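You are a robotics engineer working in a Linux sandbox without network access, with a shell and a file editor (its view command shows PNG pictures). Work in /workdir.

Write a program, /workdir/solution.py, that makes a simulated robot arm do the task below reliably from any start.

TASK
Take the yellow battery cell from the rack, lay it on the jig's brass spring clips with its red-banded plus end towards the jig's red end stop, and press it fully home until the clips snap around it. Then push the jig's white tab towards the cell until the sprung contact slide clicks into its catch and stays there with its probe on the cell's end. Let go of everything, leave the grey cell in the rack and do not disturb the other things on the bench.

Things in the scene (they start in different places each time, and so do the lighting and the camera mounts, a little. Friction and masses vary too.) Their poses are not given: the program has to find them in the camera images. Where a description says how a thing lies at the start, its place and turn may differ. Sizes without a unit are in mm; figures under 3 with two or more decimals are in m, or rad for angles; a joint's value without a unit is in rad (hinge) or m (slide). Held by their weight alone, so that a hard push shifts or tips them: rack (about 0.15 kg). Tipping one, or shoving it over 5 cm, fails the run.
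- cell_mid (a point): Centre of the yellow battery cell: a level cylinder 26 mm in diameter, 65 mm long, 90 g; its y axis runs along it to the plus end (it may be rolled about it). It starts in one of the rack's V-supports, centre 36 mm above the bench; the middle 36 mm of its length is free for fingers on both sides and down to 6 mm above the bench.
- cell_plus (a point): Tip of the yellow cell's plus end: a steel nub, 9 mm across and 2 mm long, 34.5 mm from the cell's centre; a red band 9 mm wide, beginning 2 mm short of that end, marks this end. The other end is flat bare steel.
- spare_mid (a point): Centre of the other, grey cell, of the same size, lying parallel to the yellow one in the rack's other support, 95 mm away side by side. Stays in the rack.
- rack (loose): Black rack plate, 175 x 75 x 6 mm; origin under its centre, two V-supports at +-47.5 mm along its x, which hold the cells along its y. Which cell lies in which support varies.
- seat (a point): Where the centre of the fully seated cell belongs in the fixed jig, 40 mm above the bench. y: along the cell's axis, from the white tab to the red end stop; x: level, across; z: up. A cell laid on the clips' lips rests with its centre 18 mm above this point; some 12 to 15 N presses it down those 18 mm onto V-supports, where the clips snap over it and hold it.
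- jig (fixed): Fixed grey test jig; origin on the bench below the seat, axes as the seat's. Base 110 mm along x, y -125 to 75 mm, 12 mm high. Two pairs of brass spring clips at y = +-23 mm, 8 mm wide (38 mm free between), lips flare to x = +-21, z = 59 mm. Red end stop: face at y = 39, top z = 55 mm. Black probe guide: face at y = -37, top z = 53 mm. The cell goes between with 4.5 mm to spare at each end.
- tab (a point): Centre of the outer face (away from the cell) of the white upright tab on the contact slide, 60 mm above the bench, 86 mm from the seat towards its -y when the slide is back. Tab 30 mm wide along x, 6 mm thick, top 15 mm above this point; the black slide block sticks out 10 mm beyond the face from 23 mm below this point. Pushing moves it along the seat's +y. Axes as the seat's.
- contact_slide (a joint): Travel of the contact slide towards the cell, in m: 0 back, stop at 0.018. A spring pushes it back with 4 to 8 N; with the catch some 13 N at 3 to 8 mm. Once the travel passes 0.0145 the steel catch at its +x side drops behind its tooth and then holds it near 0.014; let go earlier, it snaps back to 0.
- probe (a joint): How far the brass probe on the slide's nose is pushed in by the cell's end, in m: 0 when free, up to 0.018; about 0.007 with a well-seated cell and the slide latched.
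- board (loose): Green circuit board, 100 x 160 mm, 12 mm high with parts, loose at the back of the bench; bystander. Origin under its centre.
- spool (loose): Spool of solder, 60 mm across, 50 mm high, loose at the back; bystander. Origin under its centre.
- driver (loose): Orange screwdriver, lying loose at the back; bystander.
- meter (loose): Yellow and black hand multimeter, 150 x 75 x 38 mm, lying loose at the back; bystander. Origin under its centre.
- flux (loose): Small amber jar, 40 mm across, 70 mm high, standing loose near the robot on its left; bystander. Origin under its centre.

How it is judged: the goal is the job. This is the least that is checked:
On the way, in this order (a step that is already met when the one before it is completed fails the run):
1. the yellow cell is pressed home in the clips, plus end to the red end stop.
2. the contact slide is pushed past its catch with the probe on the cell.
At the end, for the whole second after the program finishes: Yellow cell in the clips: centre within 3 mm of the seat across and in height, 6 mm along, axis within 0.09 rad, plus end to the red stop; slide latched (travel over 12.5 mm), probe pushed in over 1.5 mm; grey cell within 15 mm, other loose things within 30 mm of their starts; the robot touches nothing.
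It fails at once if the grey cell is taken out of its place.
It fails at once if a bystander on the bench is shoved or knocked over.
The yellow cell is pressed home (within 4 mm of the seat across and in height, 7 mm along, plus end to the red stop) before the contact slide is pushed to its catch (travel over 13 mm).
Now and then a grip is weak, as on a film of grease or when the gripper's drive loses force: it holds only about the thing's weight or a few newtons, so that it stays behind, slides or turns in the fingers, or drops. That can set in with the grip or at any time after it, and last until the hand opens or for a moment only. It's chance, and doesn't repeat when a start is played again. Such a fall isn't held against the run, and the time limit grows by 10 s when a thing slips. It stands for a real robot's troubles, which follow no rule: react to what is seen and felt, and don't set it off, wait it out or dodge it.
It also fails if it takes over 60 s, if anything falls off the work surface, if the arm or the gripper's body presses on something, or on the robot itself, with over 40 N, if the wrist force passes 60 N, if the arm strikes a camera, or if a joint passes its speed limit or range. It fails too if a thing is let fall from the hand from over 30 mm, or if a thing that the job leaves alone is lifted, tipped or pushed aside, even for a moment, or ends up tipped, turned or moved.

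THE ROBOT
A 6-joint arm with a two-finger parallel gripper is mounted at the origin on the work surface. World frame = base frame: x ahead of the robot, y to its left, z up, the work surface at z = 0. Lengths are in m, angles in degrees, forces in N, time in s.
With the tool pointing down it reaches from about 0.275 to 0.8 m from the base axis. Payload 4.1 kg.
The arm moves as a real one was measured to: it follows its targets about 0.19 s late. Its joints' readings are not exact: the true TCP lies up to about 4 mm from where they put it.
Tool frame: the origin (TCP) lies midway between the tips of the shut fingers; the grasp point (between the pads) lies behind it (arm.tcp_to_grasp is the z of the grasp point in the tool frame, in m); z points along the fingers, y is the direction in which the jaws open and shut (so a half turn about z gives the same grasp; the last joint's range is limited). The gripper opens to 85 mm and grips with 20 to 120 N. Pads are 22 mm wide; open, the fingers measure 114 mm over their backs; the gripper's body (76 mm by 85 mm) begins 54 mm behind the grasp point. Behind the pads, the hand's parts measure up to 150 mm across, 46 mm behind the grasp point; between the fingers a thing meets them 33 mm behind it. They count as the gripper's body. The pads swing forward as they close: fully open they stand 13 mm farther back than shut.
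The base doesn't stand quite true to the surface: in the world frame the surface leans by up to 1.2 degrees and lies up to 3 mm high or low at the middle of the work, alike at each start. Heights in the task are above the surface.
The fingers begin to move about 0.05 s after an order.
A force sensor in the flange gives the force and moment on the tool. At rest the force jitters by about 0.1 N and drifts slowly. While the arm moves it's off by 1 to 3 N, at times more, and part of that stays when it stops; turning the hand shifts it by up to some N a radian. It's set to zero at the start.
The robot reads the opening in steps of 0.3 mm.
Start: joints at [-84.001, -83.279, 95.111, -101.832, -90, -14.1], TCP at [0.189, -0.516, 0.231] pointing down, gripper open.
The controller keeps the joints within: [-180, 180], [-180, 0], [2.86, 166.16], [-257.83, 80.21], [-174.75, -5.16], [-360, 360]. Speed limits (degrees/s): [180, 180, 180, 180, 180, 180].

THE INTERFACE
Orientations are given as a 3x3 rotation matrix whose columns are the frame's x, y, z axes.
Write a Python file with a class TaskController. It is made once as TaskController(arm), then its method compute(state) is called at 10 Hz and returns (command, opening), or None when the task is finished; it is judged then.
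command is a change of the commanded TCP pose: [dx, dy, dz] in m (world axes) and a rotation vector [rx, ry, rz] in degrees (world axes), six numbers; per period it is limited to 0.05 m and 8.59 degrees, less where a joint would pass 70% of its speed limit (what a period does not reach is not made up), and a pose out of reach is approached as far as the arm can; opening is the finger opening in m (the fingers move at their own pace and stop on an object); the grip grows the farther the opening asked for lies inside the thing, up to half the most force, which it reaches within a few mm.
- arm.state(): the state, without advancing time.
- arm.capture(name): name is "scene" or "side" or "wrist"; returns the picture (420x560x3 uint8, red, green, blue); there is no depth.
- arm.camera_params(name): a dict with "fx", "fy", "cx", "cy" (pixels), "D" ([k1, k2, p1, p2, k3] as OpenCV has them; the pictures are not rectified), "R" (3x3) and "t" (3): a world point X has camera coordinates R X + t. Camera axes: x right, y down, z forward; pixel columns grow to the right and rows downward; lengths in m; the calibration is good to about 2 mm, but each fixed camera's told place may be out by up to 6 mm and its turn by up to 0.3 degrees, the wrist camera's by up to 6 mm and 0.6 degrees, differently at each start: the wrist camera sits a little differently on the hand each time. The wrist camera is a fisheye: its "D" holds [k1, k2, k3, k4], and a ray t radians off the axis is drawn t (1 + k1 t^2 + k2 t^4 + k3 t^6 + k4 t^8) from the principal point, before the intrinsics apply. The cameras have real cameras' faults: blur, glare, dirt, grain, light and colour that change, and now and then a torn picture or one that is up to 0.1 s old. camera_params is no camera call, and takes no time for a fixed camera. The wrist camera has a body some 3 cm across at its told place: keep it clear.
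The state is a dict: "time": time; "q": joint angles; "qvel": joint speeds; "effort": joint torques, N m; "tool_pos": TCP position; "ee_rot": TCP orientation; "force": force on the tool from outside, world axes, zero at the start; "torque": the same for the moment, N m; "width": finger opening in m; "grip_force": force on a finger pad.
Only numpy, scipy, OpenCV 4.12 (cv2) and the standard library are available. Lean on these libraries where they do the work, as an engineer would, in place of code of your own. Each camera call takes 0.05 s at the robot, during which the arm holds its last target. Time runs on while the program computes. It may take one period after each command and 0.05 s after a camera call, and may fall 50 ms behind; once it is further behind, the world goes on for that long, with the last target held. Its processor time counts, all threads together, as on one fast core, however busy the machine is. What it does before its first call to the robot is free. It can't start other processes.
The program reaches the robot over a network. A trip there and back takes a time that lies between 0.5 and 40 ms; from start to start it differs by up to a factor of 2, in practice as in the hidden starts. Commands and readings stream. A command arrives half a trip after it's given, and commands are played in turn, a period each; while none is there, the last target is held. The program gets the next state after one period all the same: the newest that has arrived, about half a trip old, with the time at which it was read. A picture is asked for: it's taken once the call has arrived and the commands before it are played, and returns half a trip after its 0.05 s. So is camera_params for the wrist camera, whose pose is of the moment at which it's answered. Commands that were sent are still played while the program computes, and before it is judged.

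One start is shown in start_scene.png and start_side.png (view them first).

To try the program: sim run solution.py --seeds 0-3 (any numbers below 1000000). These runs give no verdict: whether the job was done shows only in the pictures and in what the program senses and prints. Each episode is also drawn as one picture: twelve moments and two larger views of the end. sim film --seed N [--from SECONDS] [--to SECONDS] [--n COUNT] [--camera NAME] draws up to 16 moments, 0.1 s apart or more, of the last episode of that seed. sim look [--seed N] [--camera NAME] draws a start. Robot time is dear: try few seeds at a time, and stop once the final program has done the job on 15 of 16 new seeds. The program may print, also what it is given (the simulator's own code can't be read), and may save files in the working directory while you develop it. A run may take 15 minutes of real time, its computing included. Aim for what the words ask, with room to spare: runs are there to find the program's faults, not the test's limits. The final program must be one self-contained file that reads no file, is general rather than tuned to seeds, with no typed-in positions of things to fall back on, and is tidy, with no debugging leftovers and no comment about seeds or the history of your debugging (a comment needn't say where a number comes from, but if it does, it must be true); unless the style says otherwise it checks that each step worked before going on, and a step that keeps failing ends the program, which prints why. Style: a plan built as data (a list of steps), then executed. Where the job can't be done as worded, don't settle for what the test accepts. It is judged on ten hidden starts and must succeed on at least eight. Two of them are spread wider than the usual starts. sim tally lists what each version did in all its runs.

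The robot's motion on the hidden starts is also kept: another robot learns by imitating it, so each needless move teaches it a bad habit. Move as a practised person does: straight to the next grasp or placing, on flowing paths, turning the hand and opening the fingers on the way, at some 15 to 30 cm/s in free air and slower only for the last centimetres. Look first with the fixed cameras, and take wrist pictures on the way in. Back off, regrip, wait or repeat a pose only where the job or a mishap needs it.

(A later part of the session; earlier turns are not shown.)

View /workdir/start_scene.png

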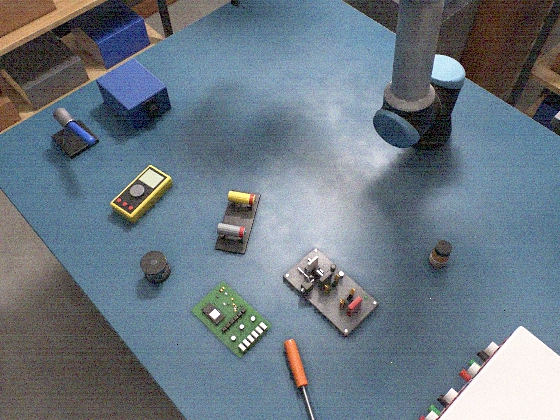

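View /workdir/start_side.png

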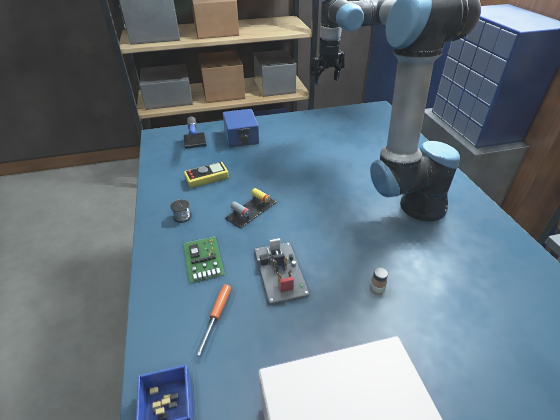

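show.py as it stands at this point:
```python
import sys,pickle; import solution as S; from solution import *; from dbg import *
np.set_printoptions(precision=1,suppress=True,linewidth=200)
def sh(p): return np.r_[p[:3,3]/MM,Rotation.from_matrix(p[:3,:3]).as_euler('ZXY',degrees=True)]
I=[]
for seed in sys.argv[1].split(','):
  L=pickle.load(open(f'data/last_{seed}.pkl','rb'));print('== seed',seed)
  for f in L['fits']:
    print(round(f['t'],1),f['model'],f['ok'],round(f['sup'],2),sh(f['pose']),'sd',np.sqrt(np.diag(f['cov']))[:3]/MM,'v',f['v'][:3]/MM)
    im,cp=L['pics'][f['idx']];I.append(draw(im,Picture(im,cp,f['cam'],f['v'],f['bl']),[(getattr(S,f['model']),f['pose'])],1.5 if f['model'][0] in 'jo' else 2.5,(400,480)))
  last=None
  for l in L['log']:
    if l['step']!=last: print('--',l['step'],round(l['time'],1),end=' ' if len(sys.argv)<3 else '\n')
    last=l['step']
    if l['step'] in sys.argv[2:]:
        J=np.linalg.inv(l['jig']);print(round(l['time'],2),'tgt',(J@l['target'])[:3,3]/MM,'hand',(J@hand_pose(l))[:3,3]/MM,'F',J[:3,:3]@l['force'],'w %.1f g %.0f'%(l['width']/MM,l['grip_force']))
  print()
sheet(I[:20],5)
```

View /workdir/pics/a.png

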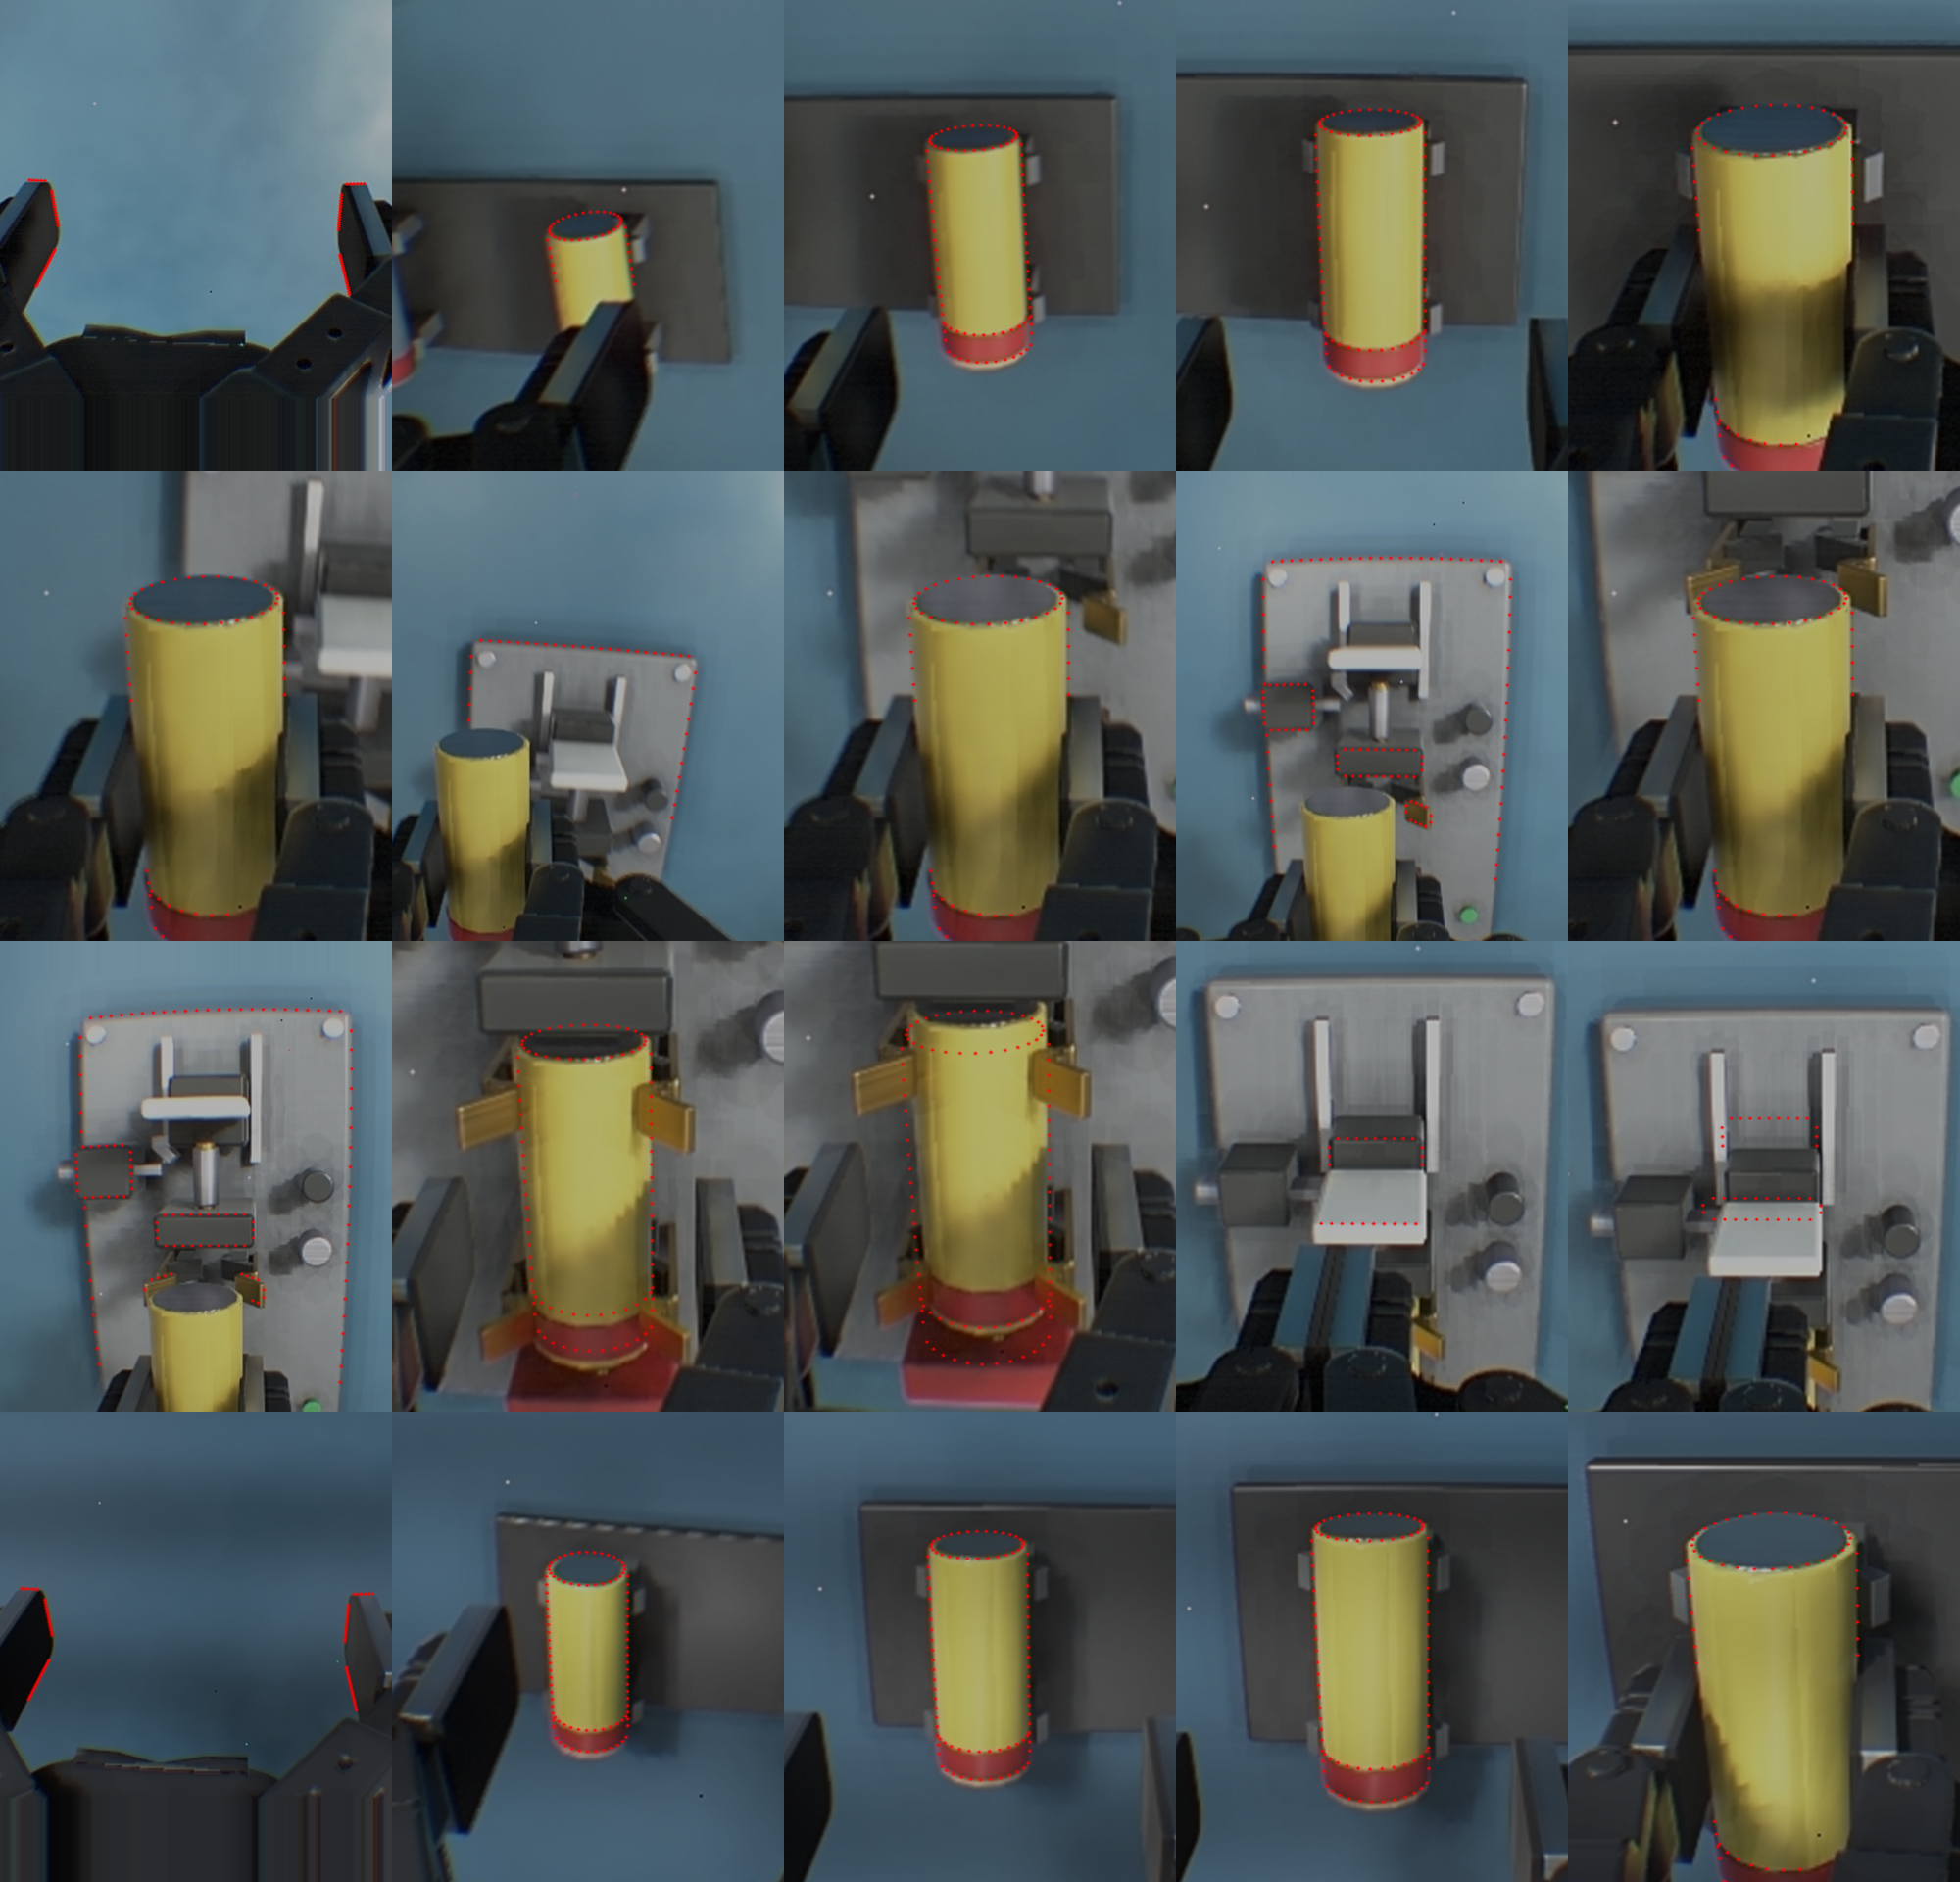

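```bash
cd /workdir; python show.py 12,4 press let_go push_tab | grep -v model; python show.py 1 reach carry withdraw | grep -v model | cut -c1-110
```

View /workdir/pics/film_6_12.png

```text
== seed 12
-- reach 0.0
-- grip 3.6
-- carry 3.9
-- press 7.1
7.1 tgt [ 0.  -0.1 44.6] hand [ 0.1 -0.2 53.1] F [-0.7  1.4 -0.2] w 24.3 g 59
7.2 tgt [ 0.  -0.1 42.1] hand [ 0.  -0.2 49.7] F [-1.4  0.9 -0.1] w 24.3 g 59
7.3 tgt [ 0.  -0.1 39.6] hand [-0.1 -0.1 46.9] F [-4.7  0.7  3.8] w 24.3 g 59
7.4 tgt [ 0.1 -0.1 37.1] hand [ 0.   0.1 44.6] F [-6.1  1.1 11.9] w 24.3 g 60
7.5 tgt [ 0.1 -0.1 34.6] hand [ 0.1  0.1 42.2] F [-6.   1.3  9.5] w 24.3 g 60
7.6 tgt [ 0.1 -0.1 33.8] hand [-0.   0.1 39.5] F [-4.6  0.9  6.5] w 24.3 g 59
7.7 tgt [ 0.1 -0.1 33. ] hand [-0.2 -0.1 36.8] F [-2.2  0.4 -1.1] w 24.3 g 59
7.8 tgt [ 0.1 -0.1 32.2] hand [-0.3 -0.2 34.8] F [-2.1  0.9 -3.3] w 24.3 g 59
7.9 tgt [ 0.1 -0.1 31.4] hand [-0.4 -0.2 33.5] F [-1.5  0.8 -5.1] w 24.0 g 59
8.0 tgt [ 0.1 -0.1 30.6] hand [-0.4 -0.2 32.5] F [-1.8  0.6 -3.8] w 24.0 g 59
8.1 tgt [ 0.1 -0.2 29.8] hand [-0.4 -0.2 31.7] F [-2.2  0.8 -4.4] w 24.0 g 59
8.2 tgt [ 0.1 -0.2 29. ] hand [-0.3 -0.2 30.9] F [-1.6  0.8 -4. ] w 24.0 g 59
8.3 tgt [ 0.1 -0.2 28.2] hand [-0.3 -0.2 30.1] F [-2.6  0.5 -2.3] w 24.0 g 59
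8.4 tgt [ 0.1 -0.2 27.4] hand [-0.3 -0.2 29.5] F [-7.4 -1.1  6.2] w 24.0 g 60
-- let_go 8.5
8.5 tgt [-0.2 -0.2 29.1] hand [-0.2 -0.2 29.1] F [-16.8  -4.   24.9] w 24.3 g 62
-- go_to_tab 8.6
-- push_tab 10.5
10.47 tgt [  0.  -94.5  54. ] hand [  -0.  -101.4   56.2] F [-0.7  1.3  0.1] w 0.0 g 0
10.57 tgt [  0. -92.  54.] hand [ -0.  -99.1  54.8] F [-0.6  1.   0.2] w 0.0 g 0
10.67 tgt [  0.  -89.5  54. ] hand [  0.  -96.9  54.3] F [-2.6 -3.3  4.4] w 0.0 g 2
10.77 tgt [  0. -87.  54.] hand [  0.1 -94.6  54.2] F [-2.9 -4.4  4.8] w -0.0 g 2
10.87 tgt [  0.  -84.5  54. ] hand [  0.1 -92.4  54.2] F [-4.8 -9.1  7.2] w 0.0 g 5
10.97 tgt [  0. -82.  54.] hand [  0.1 -89.9  54.2] F [-3.7 -6.1  5.8] w 0.0 g 3
11.07 tgt [  0.  -81.2  54. ] hand [  0.1 -87.3  54.2] F [-3.5 -6.5  5.9] w 0.0 g 4
11.17 tgt [  0.  -80.4  54. ] hand [  0.1 -85.   54.2] F [-3.6 -8.3  5.1] w 0.0 g 4
11.27 tgt [  0.  -79.6  54. ] hand [  0.2 -83.3  54.2] F [-3.6 -8.5  5.4] w 0.0 g 5
11.37 tgt [  0.  -78.8  54. ] hand [  0.2 -82.1  54.2] F [-3.2 -8.3  5. ] w -0.0 g 4
11.47 tgt [  0. -78.  54.] hand [  0.2 -81.1  54.2] F [-2.7 -8.9  5.5] w -0.0 g 5
11.57 tgt [  0.  -77.2  54. ] hand [  0.2 -80.3  54.2] F [-2.4 -8.4  5.7] w -0.0 g 5
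11.67 tgt [  0.  -76.4  54. ] hand [  0.2 -79.5  54.2] F [-2.4 -8.   5.4] w -0.0 g 5
-- withdraw 11.8

== seed 4
-- reach 0.0
-- grip 4.3
-- carry 4.6
-- press 7.6
7.56 tgt [-0.2 -0.4 45.1] hand [-0.4 -0.1 52.8] F [-1.4  3.4 -0.4] w 24.3 g 59
7.66 tgt [-0.2 -0.5 42.6] hand [-0.3 -0.3 49.9] F [-0.6  3.7 -0.1] w 24.3 g 59
7.76 tgt [-0.2 -0.5 40.1] hand [ 0.1 -0.3 47.7] F [-1.   3.4  7.4] w 24.3 g 60
7.86 tgt [-0.2 -0.6 37.6] hand [ 0.3 -0.3 45.6] F [-3.   4.1 12.1] w 24.3 g 60
7.96 tgt [-0.1 -0.6 35.1] hand [ 0.3 -0.3 43.1] F [-3.4  4.6  8.2] w 24.3 g 60
8.06 tgt [-0.1 -0.6 34.3] hand [ 0.1 -0.4 40.3] F [-0.6  3.6  1.8] w 24.3 g 59
8.16 tgt [-0.1 -0.6 33.5] hand [-0.1 -0.6 37.5] F [ 1.3  4.2 -3.2] w 24.3 g 59
8.26 tgt [-0.1 -0.7 32.7] hand [-0.2 -0.7 35.4] F [ 1.8  4.2 -4.5] w 24.0 g 59
8.36 tgt [-0.1 -0.7 31.9] hand [-0.2 -0.8 34.1] F [ 1.   4.3 -4.9] w 24.0 g 59
8.46 tgt [-0.1 -0.7 31.1] hand [-0.2 -0.7 33.2] F [ 0.4  3.4 -4.3] w 24.0 g 59
8.56 tgt [-0.1 -0.7 30.3] hand [-0.2 -0.7 32.4] F [ 0.4  3.3 -3.4] w 24.0 g 59
8.66 tgt [-0.1 -0.7 29.5] hand [-0.1 -0.7 31.7] F [0.4 2.5 0.2] w 24.0 g 60
-- let_go 8.8
8.76 tgt [ 0.1 -0.8 31.3] hand [ 0.1 -0.8 31.3] F [-5.   0.4 10.3] w 24.0 g 61
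-- go_to_tab 8.9
-- push_tab 10.7
10.72 tgt [ -0.  -94.1  54. ] hand [  -0.  -101.1   55.9] F [-1.3  2.3 -0.6] w 0.0 g 0
10.82 tgt [ -0.  -91.6  54. ] hand [ -0.  -98.8  54.7] F [-1.4  2.7 -0.3] w 0.0 g 0
10.92 tgt [ -0.  -89.1  54. ] hand [  0.1 -96.6  54.3] F [-3.2 -0.9  3.4] w 0.0 g 2
11.02 tgt [ -0.  -86.6  54. ] hand [  0.1 -94.3  54.3] F [-4.  -2.8  5.4] w -0.0 g 3
11.12 tgt [ -0.  -84.1  54. ] hand [  0.1 -92.2  54.2] F [-5.5 -6.8  6.7] w -0.0 g 5
11.22 tgt [ -0.  -81.6  54. ] hand [  0.1 -89.6  54.2] F [-4.5 -4.   5.1] w -0.0 g 3
11.32 tgt [ -0.  -80.8  54. ] hand [  0.1 -87.1  54.2] F [-4.3 -4.7  4.2] w -0.0 g 4
11.42 tgt [ -0. -80.  54.] hand [  0.1 -84.7  54.2] F [-4.1 -5.3  4.2] w -0.0 g 4
11.52 tgt [  0.  -79.2  54. ] hand [  0.2 -83.   54.2] F [-2.3 -5.2  3.2] w -0.0 g 4
11.62 tgt [ -0.  -78.4  54. ] hand [  0.2 -81.8  54.2] F [-2.8 -5.8  3.1] w -0.0 g 4
11.72 tgt [  0.  -77.6  54. ] hand [  0.2 -80.9  54.2] F [-2.  -5.6  3. ] w -0.0 g 4
11.82 tgt [  0.  -76.8  54. ] hand [  0.2 -80.1  54.2] F [-1.8 -6.1  3. ] w -0.0 g 5
11.92 tgt [ -0. -76.  54.] hand [  0.2 -79.3  54.1] F [-2.  -6.3  3.3] w -0.0 g 5
-- withdraw 12.0

== seed 1
-- reach 0.0
0.01 tgt [-564.9 -592.   231.1] hand [-565.7 -592.5  231.3] F [ 0.1 -0.  -0.1] w 85.5 g 0
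0.49 tgt [-560.5 -589.   230.1] hand [-565.6 -592.5  231.2] F [-0.1 -0.2 -0.1] w 80.9 g 0
0.59 tgt [-549.5 -581.7  227.5] hand [-565.1 -592.2  231.1] F [-0.4 -0.3  0. ] w 67.3 g 0
0.69 tgt [-531.9 -569.9  223.5] hand [-562.7 -590.5  230.5] F [-0.6 -0.2 -0.7] w 56.1 g 0
0.79 tgt [-510.6 -555.6  218.6] hand [-556.  -586.2  229. ] F [-1.  -0.1  0.2] w 56.1 g 0
0.89 tgt [-488.6 -540.9  213.5] hand [-543.7 -578.1  226.2] F [-1.  -0.6  0.3] w 56.1 g 0
0.99 tgt [-466.6 -526.1  208.5] hand [-526.5 -566.9  222.4] F [-0.5 -0.5  0.4] w 56.1 g 0
1.09 tgt [-444.6 -511.3  203.4] hand [-506.4 -553.6  217.8] F [-1.8  0.8  0.3] w 56.1 g 0
1.19 tgt [-422.6 -496.6  198.3] hand [-485.  -539.5  213. ] F [-1.5  0.1 -0.6] w 56.1 g 0
1.29 tgt [-400.6 -481.8  193.3] hand [-463.2 -525.   208. ] F [-1.3 -0.2  1.7] w 56.1 g 0
1.39 tgt [-378.6 -467.   188.2] hand [-441.3 -510.3  202.9] F [-0.1  0.  -0. ] w 56.1 g 0
1.49 tgt [-356.5 -452.3  183.2] hand [-419.3 -495.6  197.8] F [-1.6  0.2  0.6] w 56.1 g 0
1.59 tgt [-334.5 -437.5  178.1] hand [-397.3 -480.8  192.7] F [-2.   1.9 -1.3] w 56.1 g 0
1.69 tgt [-312.5 -422.8  173. ] hand [-375.3 -466.1  187.7] F [-2.4 -0.4 -0. ] w 56.1 g 0
1.79 tgt [-290.5 -408.   168. ] hand [-353.3 -451.4  182.6] F [-3.5  1.7  0.6] w 56.1 g 0
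1.89 tgt [-268.5 -393.2  162.9] hand [-331.3 -436.6  177.5] F [-3.  -0.3  1.5] w 56.1 g 0
1.99 tgt [-246.5 -378.5  157.8] hand [-309.4 -421.9  172.4] F [-3.   0.2  0.2] w 56.1 g 0
2.09 tgt [-224.5 -363.7  152.7] hand [-287.4 -407.2  167.4] F [-2.1 -0.2 -0.6] w 56.1 g 0
2.19 tgt [-203.1 -349.4  147.2] hand [-265.4 -392.5  162.4] F [-1.1  1.1 -0.9] w 56.1 g 0
2.29 tgt [-183.7 -336.4  140.2] hand [-243.5 -377.7  157.3] F [-1.7  0.3  1. ] w 56.1 g 0
2.39 tgt [-166.9 -325.1  131.2] hand [-221.9 -363.3  152. ] F [-2.4  0.4  1.3] w 56.1 g 0
2.49 tgt [-148.2 -312.7  116. ] hand [-201.4 -349.4  145.9] F [-2.9  0.9  0.1] w 56.1 g 0
2.65 tgt [-138.  -306.   104.2] hand [-175.6 -331.7  135. ] F [-3.7  0.1  1.6] w 56.1 g 0
2.75 tgt [-131.8 -302.    91.9] hand [-161.6 -322.5  125.9] F [-3.7 -0.3  1.6] w 56.1 g 0
2.85 tgt [-129.1 -300.5   73.6] hand [-148.8 -313.9  114.6] F [-3.1 -0.1  0.5] w 56.1 g 0
3.02 tgt [-129.  -300.6   60.6] hand [-135.8 -304.9   97.1] F [-3.4  0.2  0.8] w 56.1 g 0
3.12 tgt [-129.4 -301.    45.1] hand [-131.9 -302.6   85.7] F [-2.8 -0.3  0.6] w 56.1 g 0
3.27 tgt [-129.6 -301.2   36.7] hand [-129.6 -301.    67. ] F [-3.1  0.3 -0. ] w 56.1 g 0
3.38 tgt [-129.6 -301.2   30.1] hand [-129.2 -301.1   56.1] F [-4.   0.2 -0.2] w 56.1 g 0
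3.48 tgt [-129.7 -301.3   24.5] hand [-129.4 -301.1   45.6] F [-3.1  0.3  0.2] w 56.1 g 0
3.58 tgt [-129.7 -301.3   20.3] hand [-129.5 -301.2   37.1] F [-3.6  0.3 -0.4] w 56.1 g 0
3.67 tgt [-129.7 -301.3   18. ] hand [-129.6 -301.3   30.2] F [-4.3  0.3 -0.6] w 56.1 g 0
3.77 tgt [-129.7 -301.3   17.3] hand [-129.6 -301.3   24.9] F [-3.4  0.9 -0.5] w 56.1 g 0
3.88 tgt [-129.7 -301.3   17.2] hand [-129.7 -301.3   21. ] F [-4.   0.7 -0.4] w 56.1 g 0
3.98 tgt [-129.7 -301.3   17.2] hand [-129.7 -301.3   18.8] F [-4.1  0.5 -0.1] w 56.1 g 0
-- grip 4.1
-- carry 4.4
4.38 tgt [-129.7 -301.3   17.5] hand [-129.7 -301.4   17.3] F [-5.4  1.7  5.2] w 24.3 g 59
4.54 tgt [-129.7 -301.3   19.6] hand [-129.7 -301.4   17.4] F [-5.1  1.2  2.9] w 24.3 g 59
4.64 tgt [-129.7 -301.3   25.5] hand [-129.7 -301.4   17.5] F [-3.6 -0.  -0.7] w 24.3 g 59
4.74 tgt [-129.7 -301.3   36.9] hand [-129.8 -301.2   18.5] F [-3.5  0.4 -1.7] w 24.3 g 59
4.84 tgt [-129.7 -301.3   53. ] hand [-129.9 -301.2   22. ] F [-3.3  0.2 -1.4] w 24.3 g 59
4.94 tgt [-129.3 -300.2   71.2] hand [-129.9 -301.2   29.3] F [-3.6 -0.2 -1.7] w 24.3 g 59
5.04 tgt [-126.9 -294.7   87.3] hand [-129.7 -301.2   41.2] F [-4.2  0.9 -1.5] w 24.3 g 59
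5.14 tgt [-121.3 -281.7   98.4] hand [-129.3 -300.8   56.5] F [-3.3 -0.7 -0.6] w 24.3 g 59
5.24 tgt [-112.6 -261.5  104.6] hand [-127.8 -297.9   72.5] F [-3.5  0.3 -2. ] w 24.3 g 59
5.34 tgt [-102.4 -237.6  108.3] hand [-124.3 -289.9   86.5] F [-5.1 -1.6 -0.7] w 24.3 g 59
5.44 tgt [ -91.8 -213.   111.5] hand [-118.1 -275.8   96.6] F [-3.5 -1.1 -0.9] w 24.3 g 59
5.54 tgt [ -81.2 -188.4  114.5] hand [-109.7 -256.3  103.2] F [-2.2 -1.4  0. ] w 24.3 g 59
5.64 tgt [ -70.7 -163.8  116.5] hand [ -99.9 -233.9  107.8] F [-1.8 -0.4 -1.6] w 24.3 g 59
5.74 tgt [ -60.1 -139.2  116.6] hand [ -89.6 -210.1  111.4] F [-2.9  0.6 -1.1] w 24.3 g 59
5.84 tgt [ -49.6 -114.6  114.7] hand [ -79.2 -185.8  114.1] F [-2.2 -0.2 -0.5] w 24.3 g 59
5.94 tgt [-39.  -90.  111.8] hand [ -68.6 -161.4  115.5] F [-2.7 -0.4 -1.4] w 24.3 g 59
6.04 tgt [-28.4 -65.4 108.6] hand [ -58.1 -136.9  115.3] F [-1.8 -1.2  0.1] w 24.3 g 59
6.14 tgt [-18.1 -41.4 105.2] hand [ -47.6 -112.3  113.6] F [-0.7  0.5 -0.5] w 24.3 g 59
6.24 tgt [ -6.5 -15.5 103.6] hand [-36.4 -90.1 116.7] F [-1.1  1.1  0.3] w 24.3 g 59
6.4 tgt [-2.2 -4.5 95.9] hand [-22.3 -56.  112. ] F [-0.5  0.9  0. ] w 24.3 g 59
6.5 tgt [-0.7 -0.6 86.1] hand [-14.2 -36.3 107.9] F [-0.1 -0.5 -1.2] w 24.3 g 59
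6.6 tgt [-0.5  1.  71.6] hand [ -7.9 -17.5 102.3] F [ 0.1  1.1 -1.3] w 24.3 g 59
6.76 tgt [-0.4  0.8 62.7] hand [-2.6 -3.5 90.6] F [0.1 0.3 0.3] w 24.3 g 59
6.86 tgt [-0.6  0.3 55.4] hand [-1.7 -0.8 81.9] F [ 1.   1.3 -1. ] w 24.3 g 59
7.03 tgt [-0.5  0.2 52.2] hand [-1.   0.3 67.6] F [ 0.  -0.  -0.5] w 24.3 g 59
7.12 tgt [-0.5  0.1 49.6] hand [-0.8  0.4 61.3] F [-0.4  0.9 -0.1] w 24.3 g 59
7.22 tgt [-0.5  0.  47.1] hand [-0.7  0.3 56.1] F [-0.3 -0.3 -1.5] w 24.3 g 59
-- press 7.3
-- let_go 8.4
-- go_to_tab 8.5
-- push_tab 10.4
-- withdraw 11.6
11.64 tgt [  0.2 -80.2  54.5] hand [  0.2 -80.   54.5] F [ -1.6 -13.6   3.9] w 0.0 g 7
11.74 tgt [  0.2 -81.4  54.8] hand [  0.2 -79.9  54.5] F [ -1.7 -16.9   3. ] w 0.0 g 8
11.84 tgt [  0.1 -83.8  57.1] hand [  0.2 -80.3  54.5] F [-1.2 -9.7  0.8] w 0.0 g 5
11.94 tgt [  0.1 -86.5  64.2] hand [  0.1 -81.3  54.7] F [ 0.8 -9.3 -3.8] w -0.0 g 4
12.04 tgt [  0.  -88.3  77.5] hand [ -0.2 -82.9  55.6] F [ 2.  -8.6 -8.3] w -0.0 g 4
12.14 tgt [  0.  -89.   95.5] hand [ -0.3 -84.7  59.6] F [ 0.5  0.9 -1.2] w 0.0 g 0
12.24 tgt [  0.  -89.  114.6] hand [ -0.  -86.5  68.6] F [ 0.1  0.6 -0.3] w 0.0 g 0
12.34 tgt [ -0.  -89.  130.4] hand [  0.1 -87.9  82.1] F [ 0.9 -0.9 -1.1] w 0.0 g 0
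12.44 tgt [ -0.  -89.  140.3] hand [  0.3 -88.7  98.8] F [ 0.1 -0.6  0.2] w 0.0 g 0
12.54 tgt [ -0.  -89.  144.3] hand [  0.4 -89.  115.4] F [-0.4  0.3  0.7] w 0.0 g 0
12.64 tgt [ -0. -89. 145.] hand [  0.4 -89.1 129. ] F [0.2 0.4 1. ] w 0.0 g 0
12.74 tgt [ -0. -89. 145.] hand [  0.3 -89.1 137.8] F [-0.7 -0.2  1.2] w 0.0 g 0
12.84 tgt [ -0. -89. 145.] hand [  0.2 -89.  142.2] F [0.7 0.1 0.1] w 0.0 g 0
12.94 tgt [ -0. -89. 145.] hand [  0.1 -89.  144. ] F [ 0.7  0.2 -0.2] w 0.0 g 0
```

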